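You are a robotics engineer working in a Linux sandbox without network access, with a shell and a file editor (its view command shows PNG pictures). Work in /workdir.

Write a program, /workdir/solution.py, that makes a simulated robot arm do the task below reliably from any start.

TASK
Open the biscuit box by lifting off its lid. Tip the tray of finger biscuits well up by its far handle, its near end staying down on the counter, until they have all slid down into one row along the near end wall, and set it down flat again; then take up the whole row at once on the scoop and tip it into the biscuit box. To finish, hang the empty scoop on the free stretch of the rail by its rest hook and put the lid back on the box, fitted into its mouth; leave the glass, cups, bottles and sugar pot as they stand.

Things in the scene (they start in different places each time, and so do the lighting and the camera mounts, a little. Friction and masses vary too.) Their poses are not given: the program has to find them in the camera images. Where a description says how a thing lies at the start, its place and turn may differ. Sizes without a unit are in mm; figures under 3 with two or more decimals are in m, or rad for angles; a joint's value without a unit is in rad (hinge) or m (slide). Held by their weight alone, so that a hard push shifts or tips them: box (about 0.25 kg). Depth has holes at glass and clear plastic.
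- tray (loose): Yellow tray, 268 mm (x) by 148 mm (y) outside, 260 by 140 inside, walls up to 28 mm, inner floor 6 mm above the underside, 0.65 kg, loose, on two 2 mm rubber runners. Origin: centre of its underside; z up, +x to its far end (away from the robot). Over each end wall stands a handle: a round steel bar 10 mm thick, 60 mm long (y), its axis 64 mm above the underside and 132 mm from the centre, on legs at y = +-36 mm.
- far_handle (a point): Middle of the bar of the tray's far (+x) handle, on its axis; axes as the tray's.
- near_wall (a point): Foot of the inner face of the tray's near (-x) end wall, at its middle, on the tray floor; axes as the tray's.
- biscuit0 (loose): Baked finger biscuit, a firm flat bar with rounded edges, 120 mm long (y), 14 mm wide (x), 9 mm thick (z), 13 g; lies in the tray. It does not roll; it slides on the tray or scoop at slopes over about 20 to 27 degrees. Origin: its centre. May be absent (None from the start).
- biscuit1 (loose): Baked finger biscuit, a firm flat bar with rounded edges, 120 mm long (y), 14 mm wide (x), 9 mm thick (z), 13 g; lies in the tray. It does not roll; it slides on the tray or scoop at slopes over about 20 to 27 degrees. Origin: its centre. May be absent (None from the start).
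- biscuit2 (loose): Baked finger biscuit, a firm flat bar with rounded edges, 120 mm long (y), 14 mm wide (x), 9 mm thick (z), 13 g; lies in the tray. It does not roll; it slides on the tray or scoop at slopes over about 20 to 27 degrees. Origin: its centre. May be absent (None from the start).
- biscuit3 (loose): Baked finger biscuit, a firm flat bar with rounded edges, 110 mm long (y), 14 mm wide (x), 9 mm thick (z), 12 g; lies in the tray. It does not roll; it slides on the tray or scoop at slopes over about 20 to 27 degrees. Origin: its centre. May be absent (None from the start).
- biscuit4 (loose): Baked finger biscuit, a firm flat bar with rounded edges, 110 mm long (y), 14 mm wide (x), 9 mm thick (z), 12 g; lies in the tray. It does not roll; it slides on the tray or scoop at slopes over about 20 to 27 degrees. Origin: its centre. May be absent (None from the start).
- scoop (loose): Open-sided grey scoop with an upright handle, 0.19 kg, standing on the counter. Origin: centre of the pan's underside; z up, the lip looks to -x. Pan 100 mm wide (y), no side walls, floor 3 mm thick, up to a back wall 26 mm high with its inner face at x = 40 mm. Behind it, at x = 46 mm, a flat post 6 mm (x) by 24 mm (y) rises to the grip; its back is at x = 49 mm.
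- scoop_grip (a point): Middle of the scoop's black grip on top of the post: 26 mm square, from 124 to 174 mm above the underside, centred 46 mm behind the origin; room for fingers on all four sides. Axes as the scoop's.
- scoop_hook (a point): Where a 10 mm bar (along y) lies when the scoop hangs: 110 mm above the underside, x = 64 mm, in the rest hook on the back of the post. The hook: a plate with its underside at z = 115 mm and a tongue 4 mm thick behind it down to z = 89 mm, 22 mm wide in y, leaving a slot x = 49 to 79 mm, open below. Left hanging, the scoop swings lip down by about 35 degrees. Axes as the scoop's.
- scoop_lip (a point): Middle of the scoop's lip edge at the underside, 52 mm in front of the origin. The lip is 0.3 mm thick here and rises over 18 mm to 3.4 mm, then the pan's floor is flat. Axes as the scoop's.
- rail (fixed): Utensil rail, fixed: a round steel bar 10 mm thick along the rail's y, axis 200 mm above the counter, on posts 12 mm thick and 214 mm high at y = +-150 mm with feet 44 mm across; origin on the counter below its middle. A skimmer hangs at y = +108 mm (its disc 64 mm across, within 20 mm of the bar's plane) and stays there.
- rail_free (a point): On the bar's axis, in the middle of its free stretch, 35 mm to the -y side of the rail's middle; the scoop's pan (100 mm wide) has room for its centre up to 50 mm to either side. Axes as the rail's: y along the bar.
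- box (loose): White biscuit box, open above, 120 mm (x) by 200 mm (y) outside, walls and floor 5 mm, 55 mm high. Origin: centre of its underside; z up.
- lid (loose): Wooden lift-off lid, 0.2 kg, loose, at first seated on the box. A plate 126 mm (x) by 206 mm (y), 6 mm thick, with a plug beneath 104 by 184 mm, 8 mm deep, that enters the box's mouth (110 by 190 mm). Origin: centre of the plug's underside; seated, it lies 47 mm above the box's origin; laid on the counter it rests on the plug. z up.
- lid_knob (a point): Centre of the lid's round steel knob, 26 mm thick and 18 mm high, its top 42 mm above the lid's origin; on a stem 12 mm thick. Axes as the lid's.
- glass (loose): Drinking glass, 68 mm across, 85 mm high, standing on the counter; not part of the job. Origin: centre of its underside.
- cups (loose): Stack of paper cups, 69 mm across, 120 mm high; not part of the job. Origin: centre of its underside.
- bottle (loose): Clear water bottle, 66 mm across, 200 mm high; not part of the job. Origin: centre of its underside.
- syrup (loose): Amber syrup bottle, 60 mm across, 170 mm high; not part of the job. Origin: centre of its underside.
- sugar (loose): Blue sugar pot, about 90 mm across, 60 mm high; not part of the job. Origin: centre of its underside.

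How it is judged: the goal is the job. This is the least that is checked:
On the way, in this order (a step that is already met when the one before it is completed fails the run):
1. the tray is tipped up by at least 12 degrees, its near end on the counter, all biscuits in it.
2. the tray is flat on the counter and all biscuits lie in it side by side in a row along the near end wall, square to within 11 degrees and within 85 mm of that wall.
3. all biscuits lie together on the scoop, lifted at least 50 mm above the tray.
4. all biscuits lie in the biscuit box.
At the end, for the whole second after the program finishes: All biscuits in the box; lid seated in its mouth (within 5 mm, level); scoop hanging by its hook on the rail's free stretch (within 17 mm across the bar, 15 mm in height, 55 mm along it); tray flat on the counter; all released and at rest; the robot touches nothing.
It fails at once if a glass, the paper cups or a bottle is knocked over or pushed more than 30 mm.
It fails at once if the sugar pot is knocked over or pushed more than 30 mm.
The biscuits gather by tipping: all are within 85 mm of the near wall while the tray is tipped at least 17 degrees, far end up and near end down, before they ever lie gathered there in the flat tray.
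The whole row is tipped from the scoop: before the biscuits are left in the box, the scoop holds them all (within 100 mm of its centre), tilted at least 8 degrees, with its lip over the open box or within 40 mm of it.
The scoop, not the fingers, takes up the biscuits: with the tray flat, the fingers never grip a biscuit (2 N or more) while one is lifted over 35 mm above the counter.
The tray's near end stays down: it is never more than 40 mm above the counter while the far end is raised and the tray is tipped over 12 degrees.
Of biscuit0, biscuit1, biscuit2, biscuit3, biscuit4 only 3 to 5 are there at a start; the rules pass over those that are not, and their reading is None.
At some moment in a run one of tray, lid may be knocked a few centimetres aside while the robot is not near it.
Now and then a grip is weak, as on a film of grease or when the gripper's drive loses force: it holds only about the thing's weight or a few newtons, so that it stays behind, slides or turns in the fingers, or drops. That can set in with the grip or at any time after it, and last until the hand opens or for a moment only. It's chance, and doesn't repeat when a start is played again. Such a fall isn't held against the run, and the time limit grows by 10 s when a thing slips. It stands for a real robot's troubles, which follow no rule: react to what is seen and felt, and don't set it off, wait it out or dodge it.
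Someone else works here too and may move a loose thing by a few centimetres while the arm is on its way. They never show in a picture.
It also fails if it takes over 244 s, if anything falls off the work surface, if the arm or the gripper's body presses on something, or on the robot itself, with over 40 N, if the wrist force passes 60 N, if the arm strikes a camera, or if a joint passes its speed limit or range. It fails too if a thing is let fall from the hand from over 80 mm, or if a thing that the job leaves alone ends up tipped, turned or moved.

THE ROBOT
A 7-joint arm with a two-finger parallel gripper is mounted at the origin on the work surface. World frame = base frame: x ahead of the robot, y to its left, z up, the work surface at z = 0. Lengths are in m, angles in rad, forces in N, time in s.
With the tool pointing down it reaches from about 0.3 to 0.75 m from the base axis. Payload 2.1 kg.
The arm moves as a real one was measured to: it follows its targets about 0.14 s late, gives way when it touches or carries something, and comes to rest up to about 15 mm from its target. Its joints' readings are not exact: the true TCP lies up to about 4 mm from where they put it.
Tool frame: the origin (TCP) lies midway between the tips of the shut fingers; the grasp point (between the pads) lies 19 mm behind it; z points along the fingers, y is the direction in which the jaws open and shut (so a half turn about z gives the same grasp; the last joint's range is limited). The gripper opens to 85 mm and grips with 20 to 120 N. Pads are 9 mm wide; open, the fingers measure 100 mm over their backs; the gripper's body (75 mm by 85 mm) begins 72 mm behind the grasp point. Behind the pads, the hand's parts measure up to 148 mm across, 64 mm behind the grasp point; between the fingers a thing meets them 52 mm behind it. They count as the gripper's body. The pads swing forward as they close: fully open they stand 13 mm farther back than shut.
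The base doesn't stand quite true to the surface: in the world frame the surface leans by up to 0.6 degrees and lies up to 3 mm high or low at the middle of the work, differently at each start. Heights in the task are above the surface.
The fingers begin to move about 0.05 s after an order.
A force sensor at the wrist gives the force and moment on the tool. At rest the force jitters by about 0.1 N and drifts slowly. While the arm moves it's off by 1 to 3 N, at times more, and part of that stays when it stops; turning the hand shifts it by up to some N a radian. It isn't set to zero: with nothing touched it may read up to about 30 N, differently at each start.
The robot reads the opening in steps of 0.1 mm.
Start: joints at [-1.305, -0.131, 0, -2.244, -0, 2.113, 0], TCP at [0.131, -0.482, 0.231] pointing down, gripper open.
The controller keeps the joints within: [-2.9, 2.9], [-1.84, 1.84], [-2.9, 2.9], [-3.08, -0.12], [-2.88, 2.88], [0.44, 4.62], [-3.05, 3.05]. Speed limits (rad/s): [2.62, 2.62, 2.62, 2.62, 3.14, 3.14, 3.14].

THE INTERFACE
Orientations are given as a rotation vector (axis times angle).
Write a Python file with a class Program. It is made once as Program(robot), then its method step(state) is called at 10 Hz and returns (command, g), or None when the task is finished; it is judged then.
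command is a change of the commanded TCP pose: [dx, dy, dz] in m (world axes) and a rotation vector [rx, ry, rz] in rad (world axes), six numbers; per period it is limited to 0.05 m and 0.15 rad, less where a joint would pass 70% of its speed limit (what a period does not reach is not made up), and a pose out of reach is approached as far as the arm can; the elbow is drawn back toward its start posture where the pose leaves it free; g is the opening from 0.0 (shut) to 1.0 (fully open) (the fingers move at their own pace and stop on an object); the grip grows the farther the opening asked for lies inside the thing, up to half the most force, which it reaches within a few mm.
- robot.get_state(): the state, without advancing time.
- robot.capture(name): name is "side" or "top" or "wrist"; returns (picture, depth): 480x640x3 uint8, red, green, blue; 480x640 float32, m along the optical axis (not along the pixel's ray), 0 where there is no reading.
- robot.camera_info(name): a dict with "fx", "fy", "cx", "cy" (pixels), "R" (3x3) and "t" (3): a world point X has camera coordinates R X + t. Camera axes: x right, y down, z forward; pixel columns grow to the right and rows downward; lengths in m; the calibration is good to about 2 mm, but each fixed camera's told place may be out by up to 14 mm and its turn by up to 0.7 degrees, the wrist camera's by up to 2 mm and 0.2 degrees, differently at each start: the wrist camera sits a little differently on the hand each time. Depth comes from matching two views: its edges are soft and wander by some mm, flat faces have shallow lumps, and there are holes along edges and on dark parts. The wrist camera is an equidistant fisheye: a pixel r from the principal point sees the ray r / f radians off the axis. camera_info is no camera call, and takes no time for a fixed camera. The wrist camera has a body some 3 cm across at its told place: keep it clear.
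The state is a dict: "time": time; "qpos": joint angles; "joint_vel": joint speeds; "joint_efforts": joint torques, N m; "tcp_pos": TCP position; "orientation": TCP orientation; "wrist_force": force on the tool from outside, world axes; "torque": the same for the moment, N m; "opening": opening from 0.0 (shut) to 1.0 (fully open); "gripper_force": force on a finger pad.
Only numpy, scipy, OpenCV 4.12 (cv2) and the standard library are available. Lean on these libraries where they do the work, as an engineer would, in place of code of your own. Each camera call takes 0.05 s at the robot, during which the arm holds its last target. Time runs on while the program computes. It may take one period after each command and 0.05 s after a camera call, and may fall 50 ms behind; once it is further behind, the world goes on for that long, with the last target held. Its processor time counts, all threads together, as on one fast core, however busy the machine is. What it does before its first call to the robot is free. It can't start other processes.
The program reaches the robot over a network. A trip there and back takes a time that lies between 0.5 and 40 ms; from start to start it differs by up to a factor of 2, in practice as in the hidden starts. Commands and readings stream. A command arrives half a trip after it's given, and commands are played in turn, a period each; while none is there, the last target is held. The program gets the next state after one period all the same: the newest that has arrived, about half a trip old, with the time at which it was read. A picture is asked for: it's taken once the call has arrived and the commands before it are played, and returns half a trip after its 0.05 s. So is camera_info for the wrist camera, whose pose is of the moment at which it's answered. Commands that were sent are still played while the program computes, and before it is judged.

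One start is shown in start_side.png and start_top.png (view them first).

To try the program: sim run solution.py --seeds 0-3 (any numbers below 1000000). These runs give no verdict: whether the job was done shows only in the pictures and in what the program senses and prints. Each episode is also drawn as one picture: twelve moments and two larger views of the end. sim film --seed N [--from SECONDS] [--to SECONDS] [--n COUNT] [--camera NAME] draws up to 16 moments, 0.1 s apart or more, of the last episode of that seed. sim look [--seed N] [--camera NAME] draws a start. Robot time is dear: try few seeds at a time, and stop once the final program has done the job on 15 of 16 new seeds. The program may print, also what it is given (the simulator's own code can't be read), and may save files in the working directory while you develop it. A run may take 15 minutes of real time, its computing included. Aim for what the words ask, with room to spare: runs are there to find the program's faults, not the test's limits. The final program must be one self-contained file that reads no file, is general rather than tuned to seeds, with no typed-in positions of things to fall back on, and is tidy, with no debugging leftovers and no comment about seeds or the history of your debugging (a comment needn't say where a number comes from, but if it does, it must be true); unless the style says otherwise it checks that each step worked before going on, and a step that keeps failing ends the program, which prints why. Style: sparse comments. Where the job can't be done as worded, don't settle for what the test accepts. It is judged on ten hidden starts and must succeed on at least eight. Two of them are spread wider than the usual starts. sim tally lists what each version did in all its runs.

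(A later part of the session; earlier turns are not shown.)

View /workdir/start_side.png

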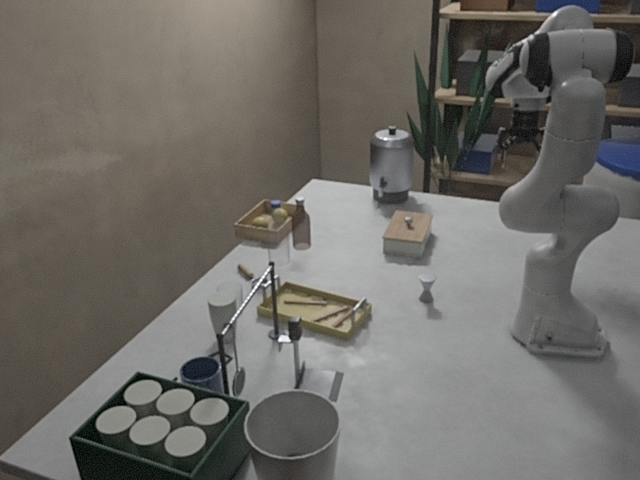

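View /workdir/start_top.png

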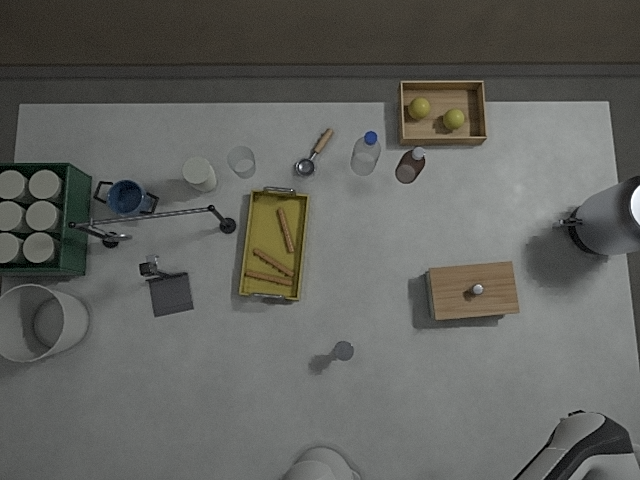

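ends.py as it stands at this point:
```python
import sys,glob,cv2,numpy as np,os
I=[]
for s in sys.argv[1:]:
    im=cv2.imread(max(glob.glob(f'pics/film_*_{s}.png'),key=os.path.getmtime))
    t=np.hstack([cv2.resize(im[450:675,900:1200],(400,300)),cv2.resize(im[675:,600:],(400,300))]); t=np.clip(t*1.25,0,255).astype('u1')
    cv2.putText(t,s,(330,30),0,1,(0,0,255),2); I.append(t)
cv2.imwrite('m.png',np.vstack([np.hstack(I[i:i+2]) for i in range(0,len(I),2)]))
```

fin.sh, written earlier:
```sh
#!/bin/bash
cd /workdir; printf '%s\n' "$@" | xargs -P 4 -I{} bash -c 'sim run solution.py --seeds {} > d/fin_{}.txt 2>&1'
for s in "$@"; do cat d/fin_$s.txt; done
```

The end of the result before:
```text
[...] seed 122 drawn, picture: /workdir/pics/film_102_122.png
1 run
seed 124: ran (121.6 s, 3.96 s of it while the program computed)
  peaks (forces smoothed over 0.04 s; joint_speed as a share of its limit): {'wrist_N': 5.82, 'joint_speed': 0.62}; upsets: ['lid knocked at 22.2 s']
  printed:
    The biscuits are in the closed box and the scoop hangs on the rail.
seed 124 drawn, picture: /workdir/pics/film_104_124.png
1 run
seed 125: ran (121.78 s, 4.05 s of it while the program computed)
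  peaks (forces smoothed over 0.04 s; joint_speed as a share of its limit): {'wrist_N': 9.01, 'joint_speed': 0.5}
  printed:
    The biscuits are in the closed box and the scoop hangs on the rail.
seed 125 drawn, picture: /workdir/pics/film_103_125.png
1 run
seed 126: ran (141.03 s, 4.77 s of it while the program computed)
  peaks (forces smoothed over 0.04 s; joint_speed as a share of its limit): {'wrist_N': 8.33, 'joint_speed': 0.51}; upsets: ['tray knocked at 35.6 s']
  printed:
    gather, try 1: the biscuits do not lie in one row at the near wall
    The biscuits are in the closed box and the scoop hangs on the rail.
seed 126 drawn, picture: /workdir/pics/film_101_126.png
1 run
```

```bash
cd /workdir && (./fin.sh 127 128 129 130; ./fin.sh 131 132 133 134) | grep -v "drawn\|1 run\|printed:" | sed 's/(forces smoothed.*limit)//'
```

```text
seed 127: ran (128.98 s, 4.33 s of it while the program computed)
  peaks : {'wrist_N': 9.69, 'joint_speed': 0.46}; upsets: ['lid knocked at 25.7 s']
    gather, try 1: the thing slipped out of the fingers
    The biscuits are in the closed box and the scoop hangs on the rail.
seed 128: ran (120.55 s, 4.1 s of it while the program computed)
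  peaks : {'wrist_N': 10.66, 'joint_speed': 0.59}
    The biscuits are in the closed box and the scoop hangs on the rail.
seed 129: ran (123.29 s, 4.05 s of it while the program computed)
  peaks : {'wrist_N': 6.94, 'joint_speed': 0.6}; upsets: ['lid knocked at 51.2 s']
    The biscuits are in the closed box and the scoop hangs on the rail.
seed 130: ran (153.55 s, 4.98 s of it while the program computed)
  peaks : {'wrist_N': 5.91, 'joint_speed': 0.56}; upsets: ['tray knocked at 48.0 s']
    gather, try 1: the thing slipped out of the fingers
    gather, try 2: the biscuits do not lie in one row at the near wall
    The biscuits are in the closed box and the scoop hangs on the rail.
seed 131: ran (122.44 s, 4.12 s of it while the program computed)
  peaks : {'wrist_N': 10.39, 'joint_speed': 0.55}; upsets: ['tray knocked at 51.8 s']
    The biscuits are in the closed box and the scoop hangs on the rail.
seed 132: ran (121.39 s, 4.05 s of it while the program computed)
  peaks : {'wrist_N': 5.89, 'joint_speed': 0.6}
    The biscuits are in the closed box and the scoop hangs on the rail.
seed 133: ran (121.97 s, 4.03 s of it while the program computed)
  peaks : {'wrist_N': 8.01, 'joint_speed': 0.66}
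    The biscuits are in the closed box and the scoop hangs on the rail.
seed 134: ran (136.67 s, 4.43 s of it while the program computed)
  peaks : {'wrist_N': 7.24, 'joint_speed': 0.53}; upsets: ['tray knocked at 8.2 s']
    close_box, try 1: the grip has gone weak
    On the way down, the thing slipped out of the fingers.
    The biscuits are in the closed box and the scoop hangs on the rail.
```

```bash
cd /workdir && ./fin.sh 135 136 137 138 139 | grep -v "drawn\|1 run\|printed:" | sed 's/(forces smoothed.*limit)//'; python3 ends.py 124 125 126 127 128 129 130 131; cp m.png m1.png; python3 ends.py 132 133 134 135 136 137 138 139; sim tally | tail -15; sim film --seed 130 --from 26 --to 116 --n 16 --camera wrist
```

View /workdir/m1.png

View /workdir/m.png

```text
seed 135: ran (143.86 s, 4.81 s of it while the program computed)
  peaks : {'wrist_N': 8.64, 'joint_speed': 0.49}; upsets: ['tray knocked at 39.5 s']
    gather, try 1: the biscuits do not lie in one row at the near wall
    The biscuits are in the closed box and the scoop hangs on the rail.
seed 136: ran (118.66 s, 4.22 s of it while the program computed)
  peaks : {'wrist_N': 9.01, 'joint_speed': 0.53}; upsets: ['lid knocked at 42.9 s']
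    The biscuits are in the closed box and the scoop hangs on the rail.
seed 137: ran (132.47 s, 4.42 s of it while the program computed)
  peaks : {'wrist_N': 5.77, 'joint_speed': 0.49}; upsets: ['tray knocked at 49.2 s']
    gather, try 1: the thing slipped out of the fingers
    The biscuits are in the closed box and the scoop hangs on the rail.
seed 138: ran (118.55 s, 4.0 s of it while the program computed)
  peaks : {'wrist_N': 8.64, 'joint_speed': 0.55}; upsets: ['lid knocked at 41.8 s']
    The biscuits are in the closed box and the scoop hangs on the rail.
seed 139: ran (119.59 s, 4.05 s of it while the program computed)
  peaks : {'wrist_N': 8.2, 'joint_speed': 0.57}; upsets: ['lid knocked at 27.6 s']
    The biscuits are in the closed box and the scoop hangs on the rail.
versions 1-31: 67 runs
version 32, d/dev_34.py: 1 runs, on seeds 34; peak wrist force 9 N, highest fall 22 mm, largest shift of a thing to be left alone 0 mm
version 33, d/dev_38.py: 1 runs, on seeds 38; peak wrist force 9 N, highest fall 28 mm, largest shift of a thing to be left alone 0 mm
version 34, d/dev_13.py: 1 runs, on seeds 13; peak wrist force 18 N, highest fall 85 mm, largest shift of a thing to be left alone 0 mm
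version 35, d/dev_34.py: 1 runs, on seeds 34; peak wrist force 10 N, highest fall 47 mm, largest shift of a thing to be left alone 0 mm
version 36, d/dev_16.py: 1 runs, on seeds 16; peak wrist force 9 N, highest fall 41 mm, largest shift of a thing to be left alone 0 mm
version 37, d/dev_38.py: 1 runs, on seeds 38; peak wrist force 8 N, highest fall 34 mm, largest shift of a thing to be left alone 0 mm
version 38, d/dev_13.py: 1 runs, on seeds 13; peak wrist force 31 N, highest fall 93 mm, largest shift of a thing to be left alone 0 mm
version 39, solution.py: 4 runs, on seeds 100-103; peak wrist force 10 N, highest fall 44 mm, largest shift of a thing to be left alone 0 mm
version 40, solution.py: 4 runs, on seeds 104-107; peak wrist force 8 N, highest fall 843 mm, largest shift of a thing to be left alone 936 mm
version 41, solution.py: 17 runs, on seeds 104,108-123; peak wrist force 11 N, highest fall 45 mm, largest shift of a thing to be left alone 302 mm
version 42, d/s122.py: 1 runs, on seeds 122; peak wrist force 0 N, highest fall 0 mm, largest shift of a thing to be left alone 0 mm
version 43, solution.py as it stands: 17 runs, on seeds 122,124-139; peak wrist force 11 N, highest fall 45 mm, largest shift of a thing to be left alone 138 mm
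picture: /workdir/pics/part_7_130.png
```

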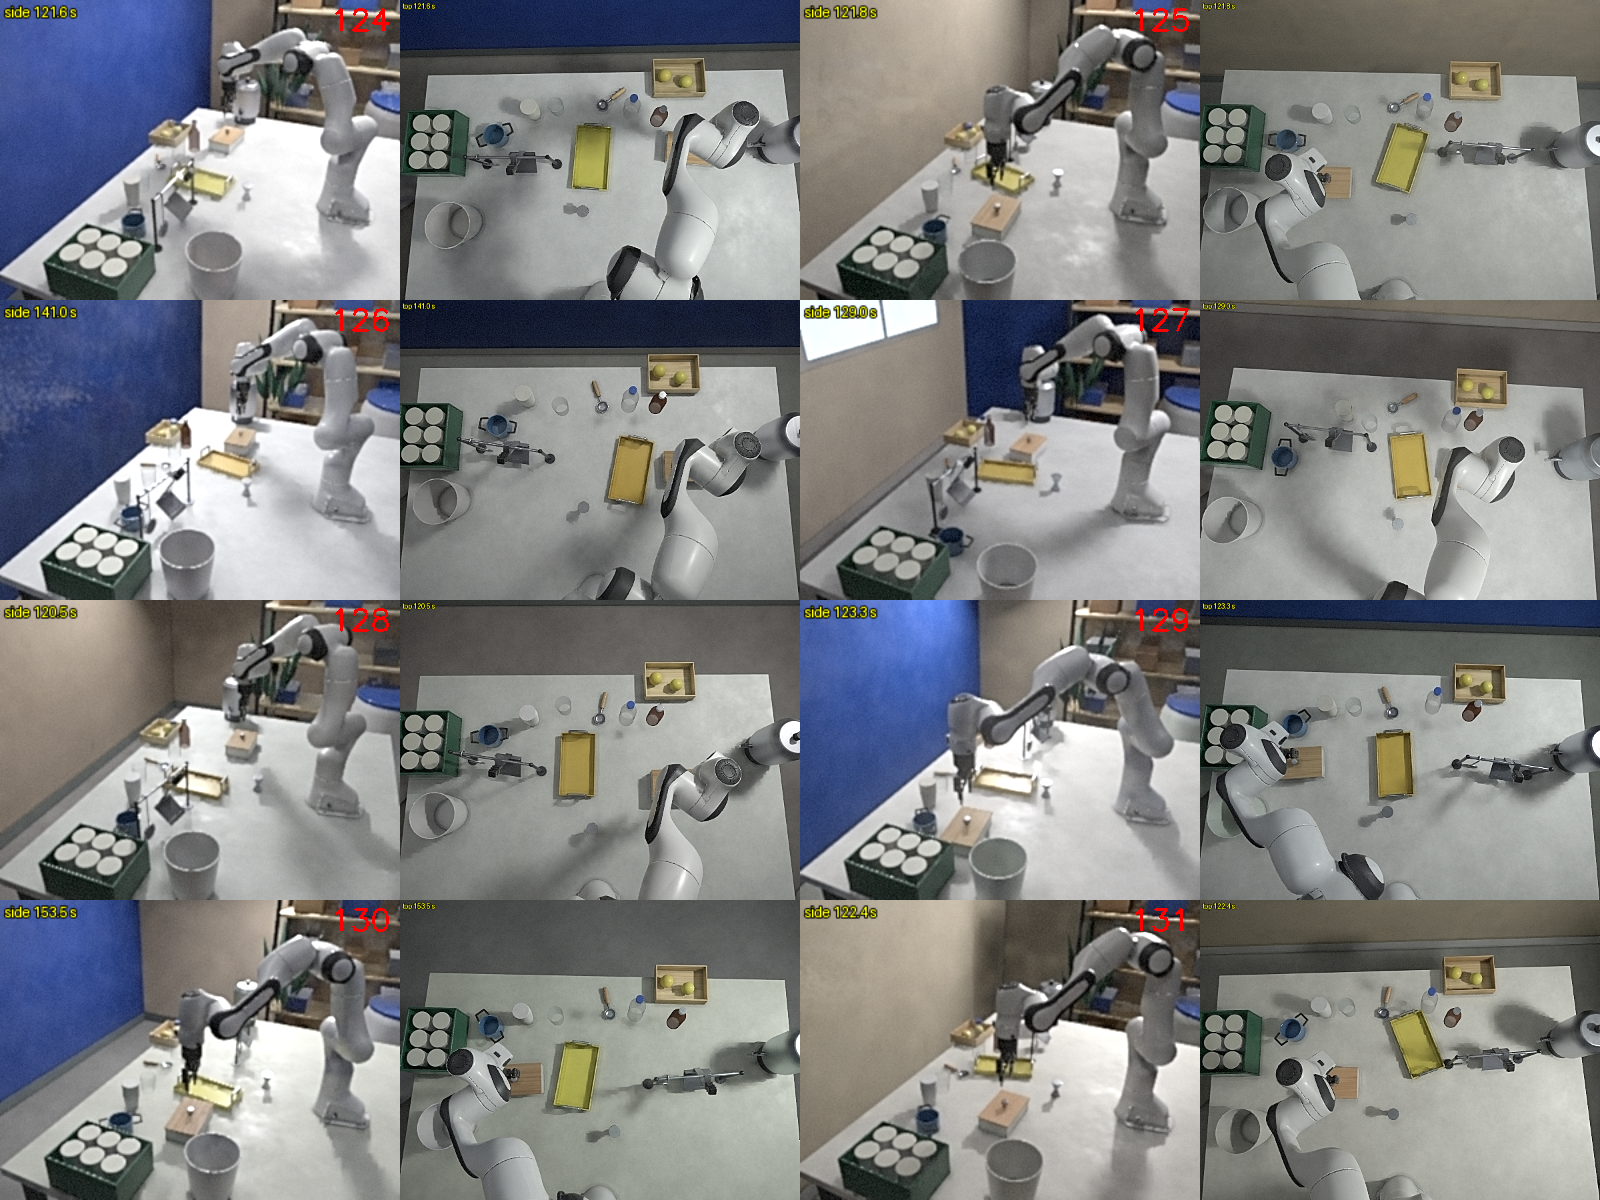

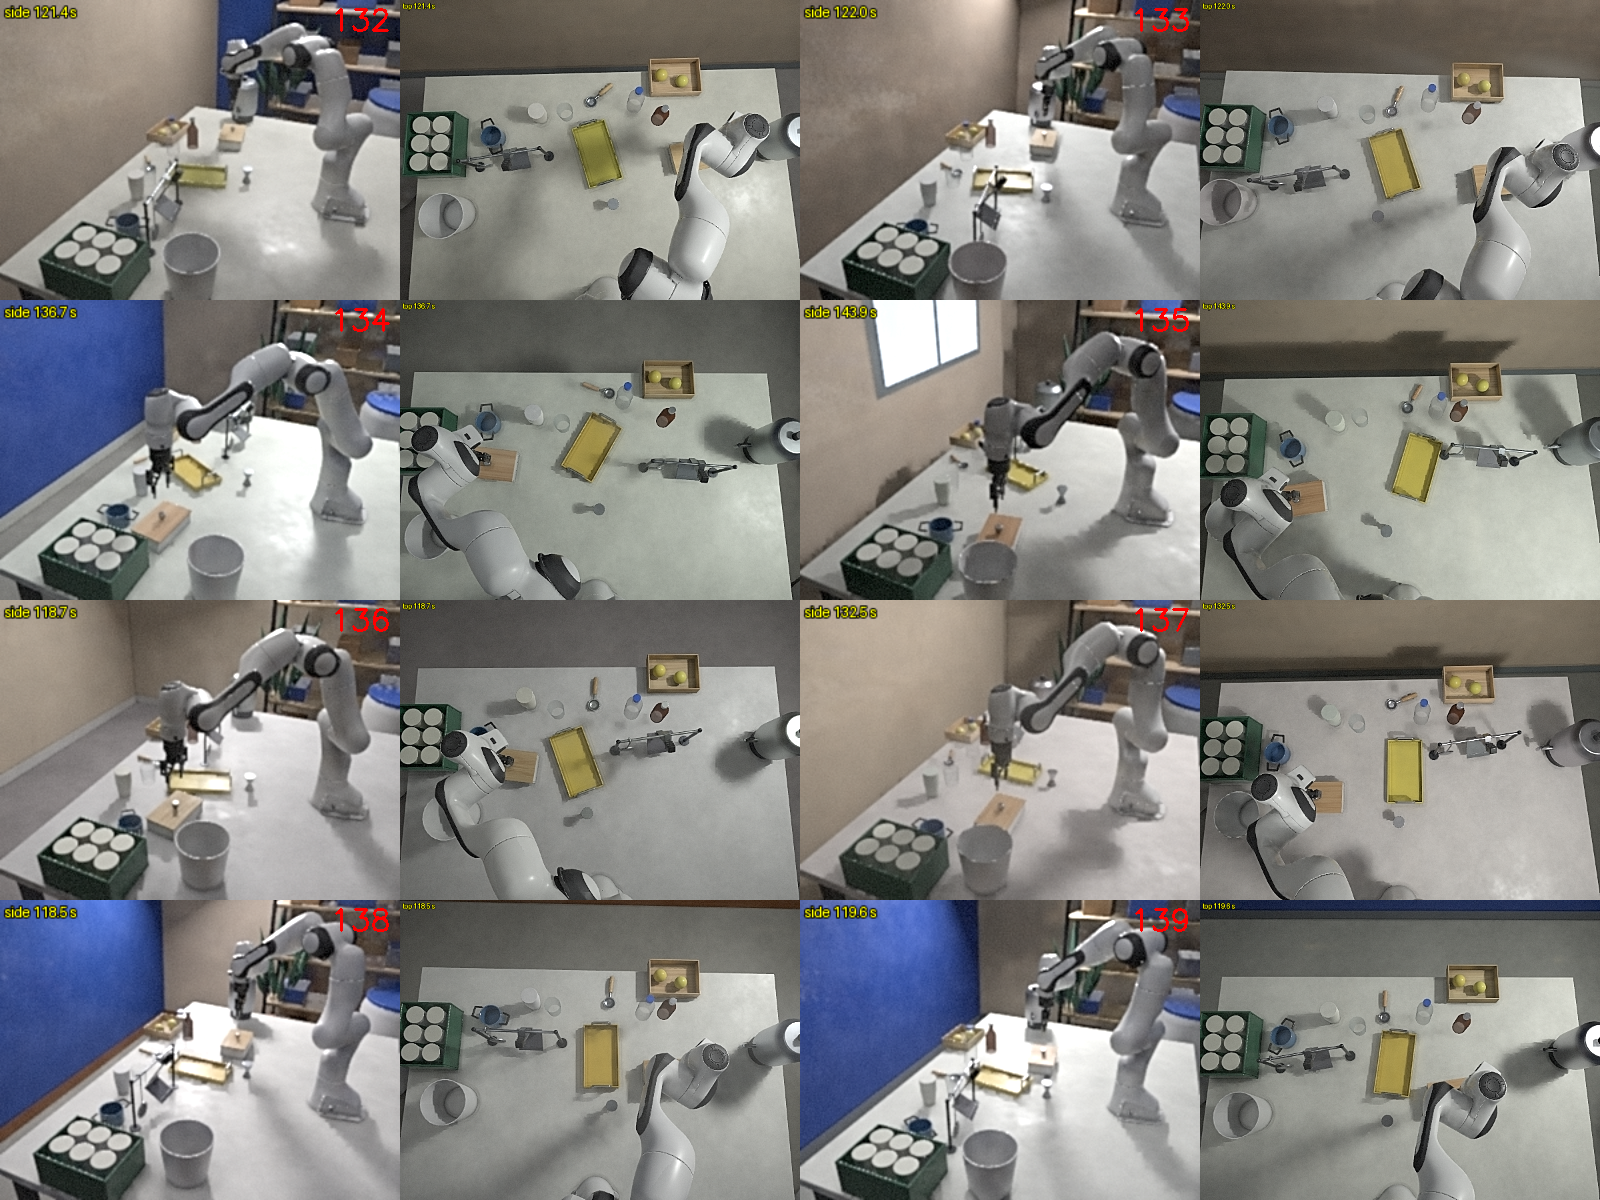

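```bash
cd /workdir && sim tally --help 2>&1 | head -20; sim film --help | head -30; for s in 104 122 124 125 126 127 128 129 130 131 132 133 134 135 136 137 138 139 108 109 110 111 112 113 114 115 116 117 118 119 120 121 123; do echo -n "$s "; sim film --seed $s --n 2 --camera top; done > d/se.txt; head -3 d/se.txt; python3 -c "
import cv2;print(cv2.imread(open('/workdir/d/se.txt').readline().split()[-1]).shape)"
```

```text
usage: sim tally [-h] [program]

positional arguments:
  program

options:
  -h, --help  show this help message and exit
usage: sim film [-h] [--seed SEED] [--from START] [--to STOP] [--n N]
                [--camera CAMERA]

options:
  -h, --help       show this help message and exit
  --seed SEED
  --from START
  --to STOP
  --n N
  --camera CAMERA
104 picture: /workdir/pics/part_8_104.png
122 picture: /workdir/pics/part_9_122.png
124 picture: /workdir/pics/part_10_124.png
(450, 1200, 3)
```

```bash
cd /workdir && python3 - <<'E'
import cv2,numpy as np
I=[]
for l in open('d/se.txt'):
    s=l.split()[0]; im=cv2.imread(l.split()[-1]); a,b=im[:,:600].astype(float),im[:,600:].astype(float)
    t=np.dstack([a.mean(2),b.mean(2),b.mean(2)])[40:330]*1.3; t=np.clip(t,0,255).astype('u1').copy()
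    cv2.putText(t,s,(10,30),0,1,(0,0,255),2); I.append(t)
cv2.imwrite('m1.png',np.vstack([np.hstack(I[i:i+3]) for i in range(0,18,3)]))
cv2.imwrite('m.png',np.vstack([np.hstack(I[i:i+3]) for i in range(18,33,3)]))
E
```

View /workdir/m1.png

View /workdir/m.png

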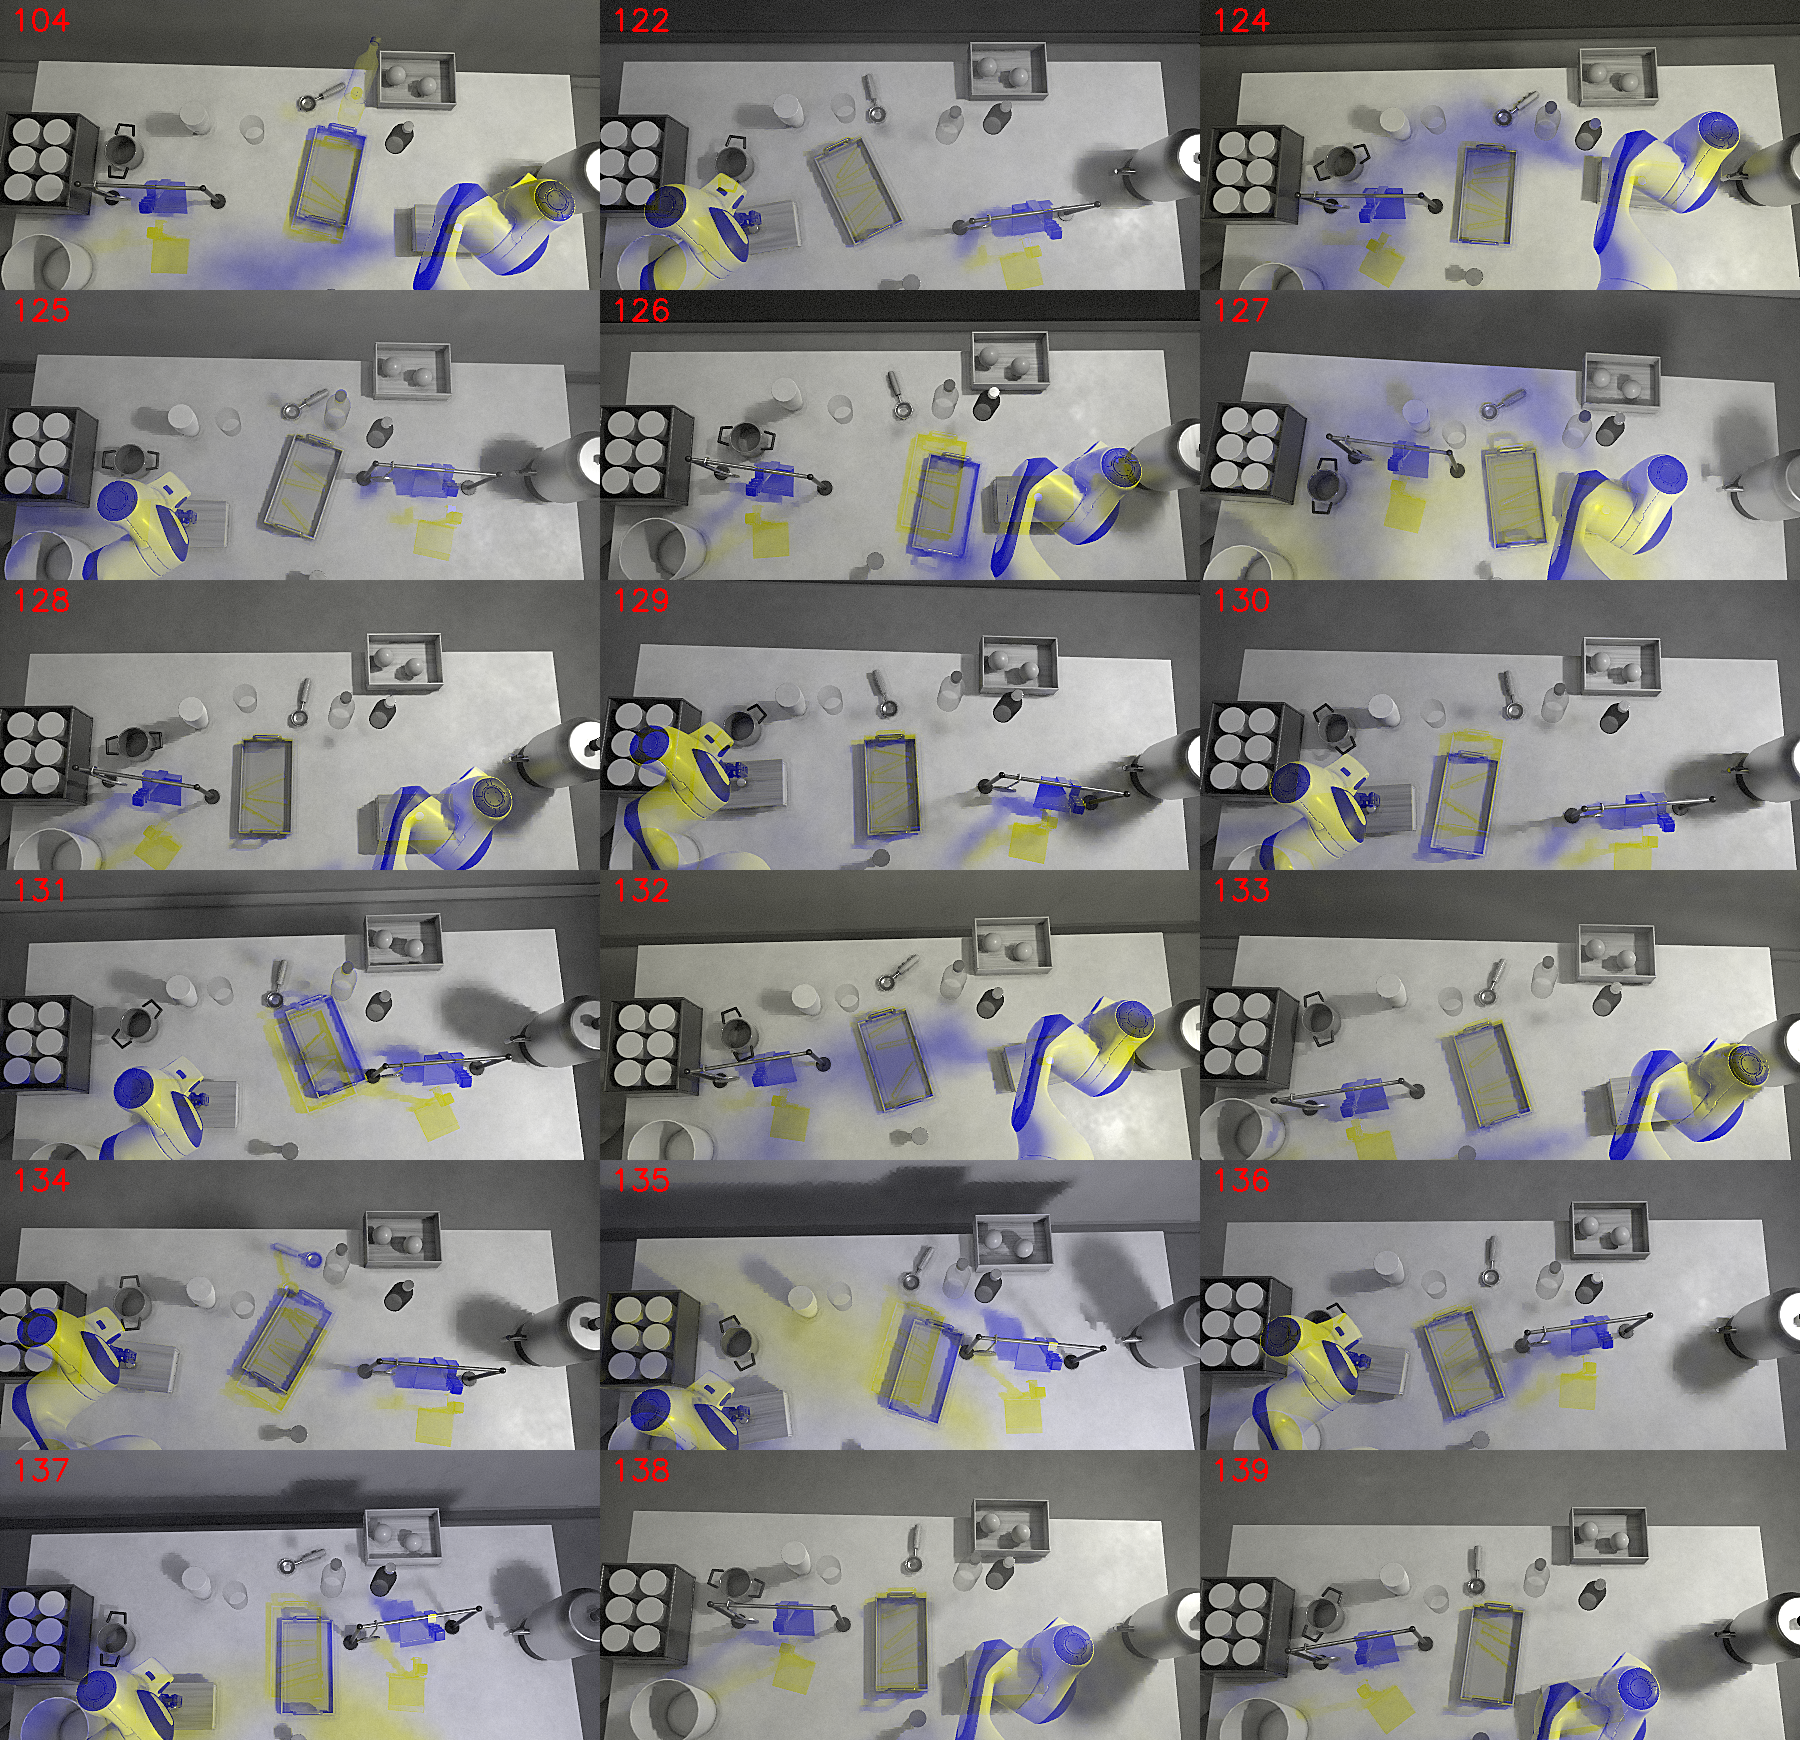

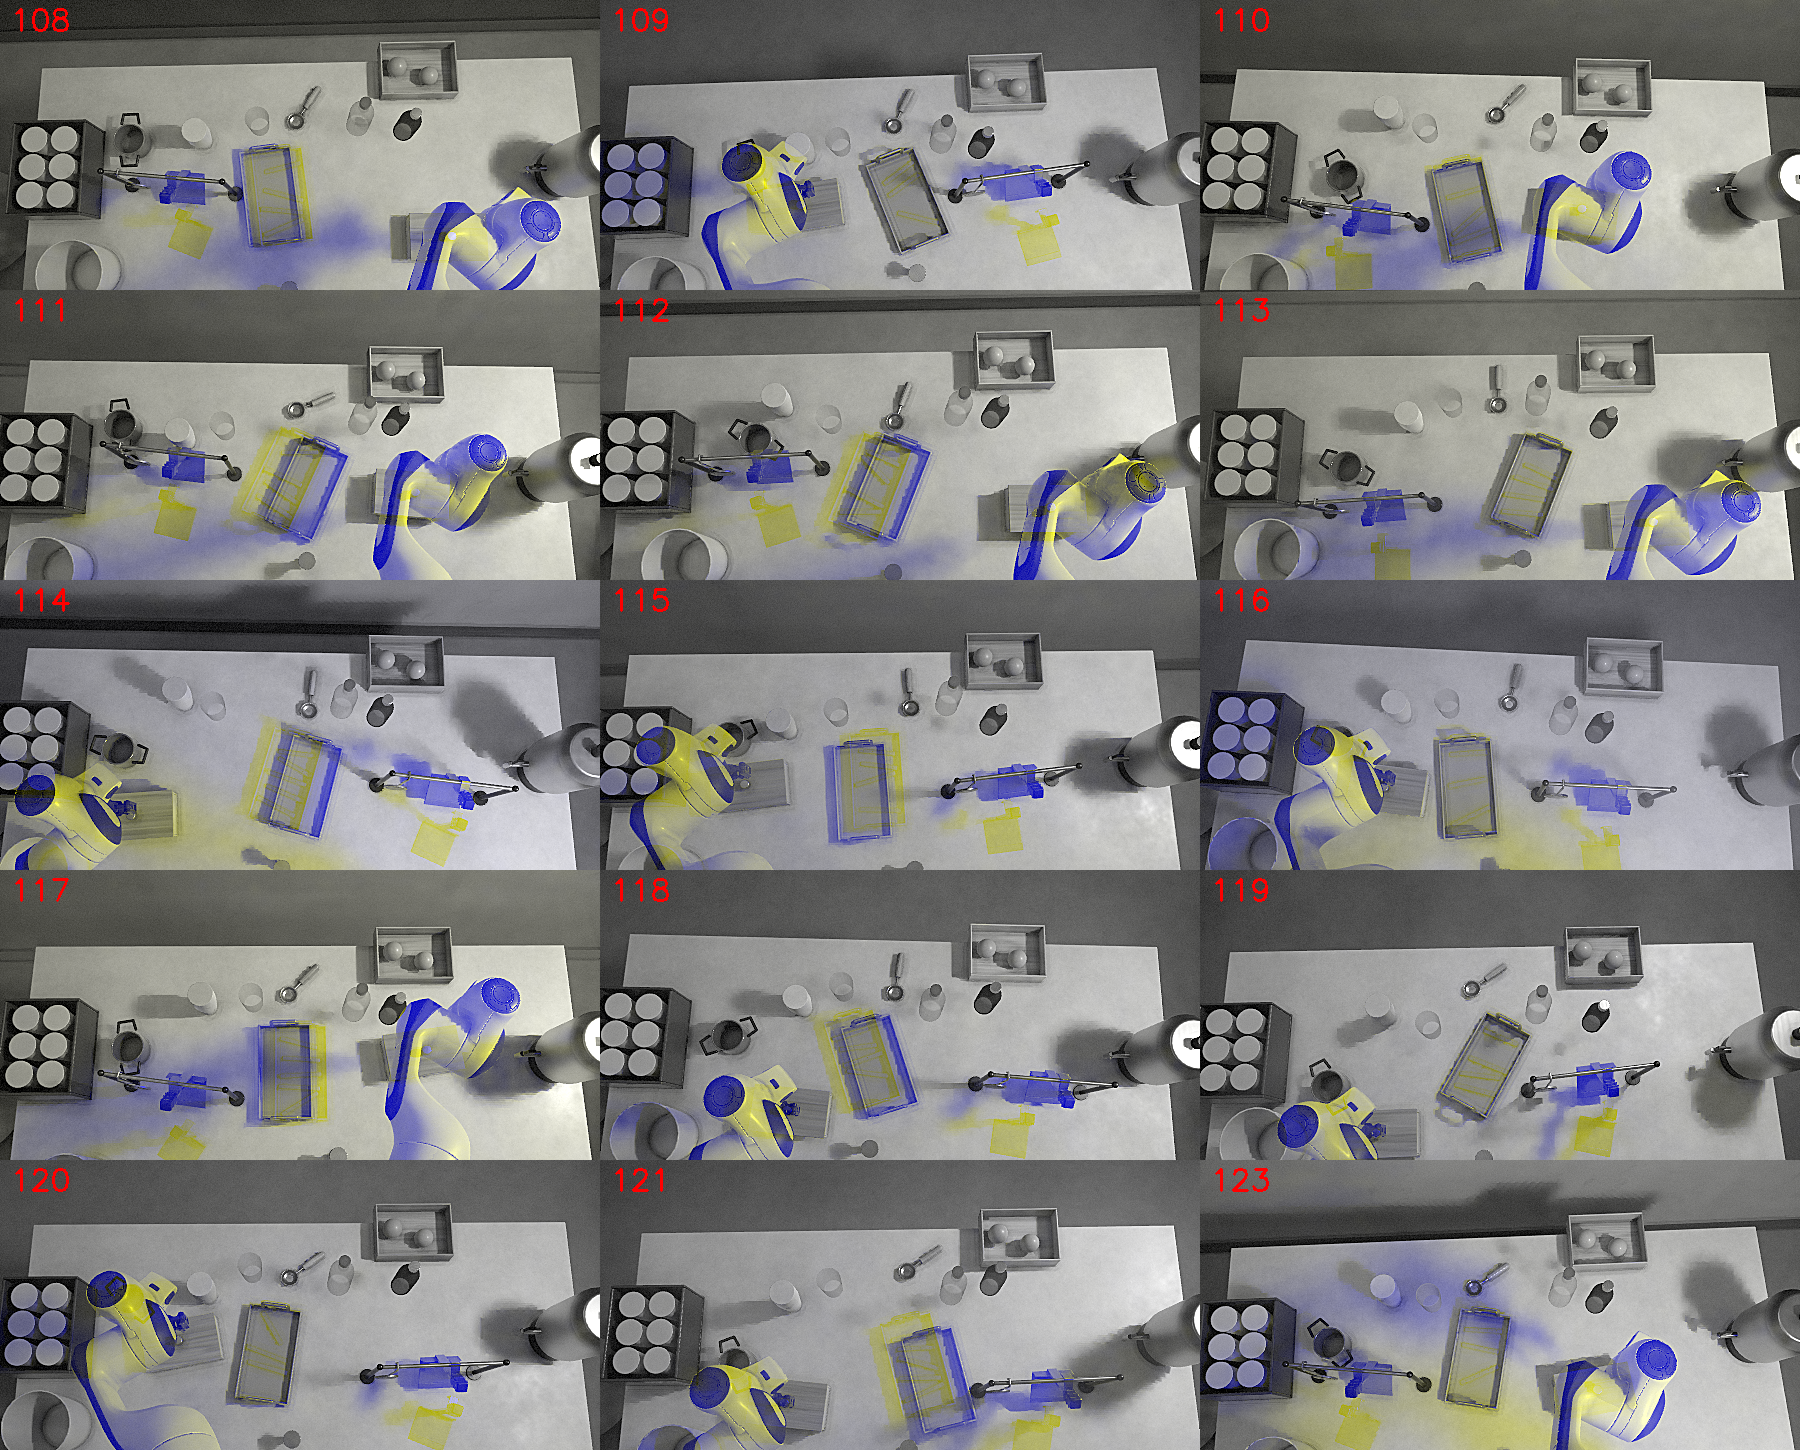

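```bash
cd /workdir && sim film --seed 134 --from 7.5 --to 9.0 --n 4 --camera top; sim film --seed 104 --from 18 --to 48 --n 16 --camera wrist;  sim film --seed 104 --from 26 --to 41 --n 16 --camera side; ls -t pics/part_* | head -3
```

```text
picture: /workdir/pics/part_41_134.png
picture: /workdir/pics/part_42_104.png
picture: /workdir/pics/part_43_104.png
pics/part_43_104.png
pics/part_42_104.png
pics/part_41_134.png
```

View /workdir/pics/part_41_134.png

View /workdir/pics/part_42_104.png

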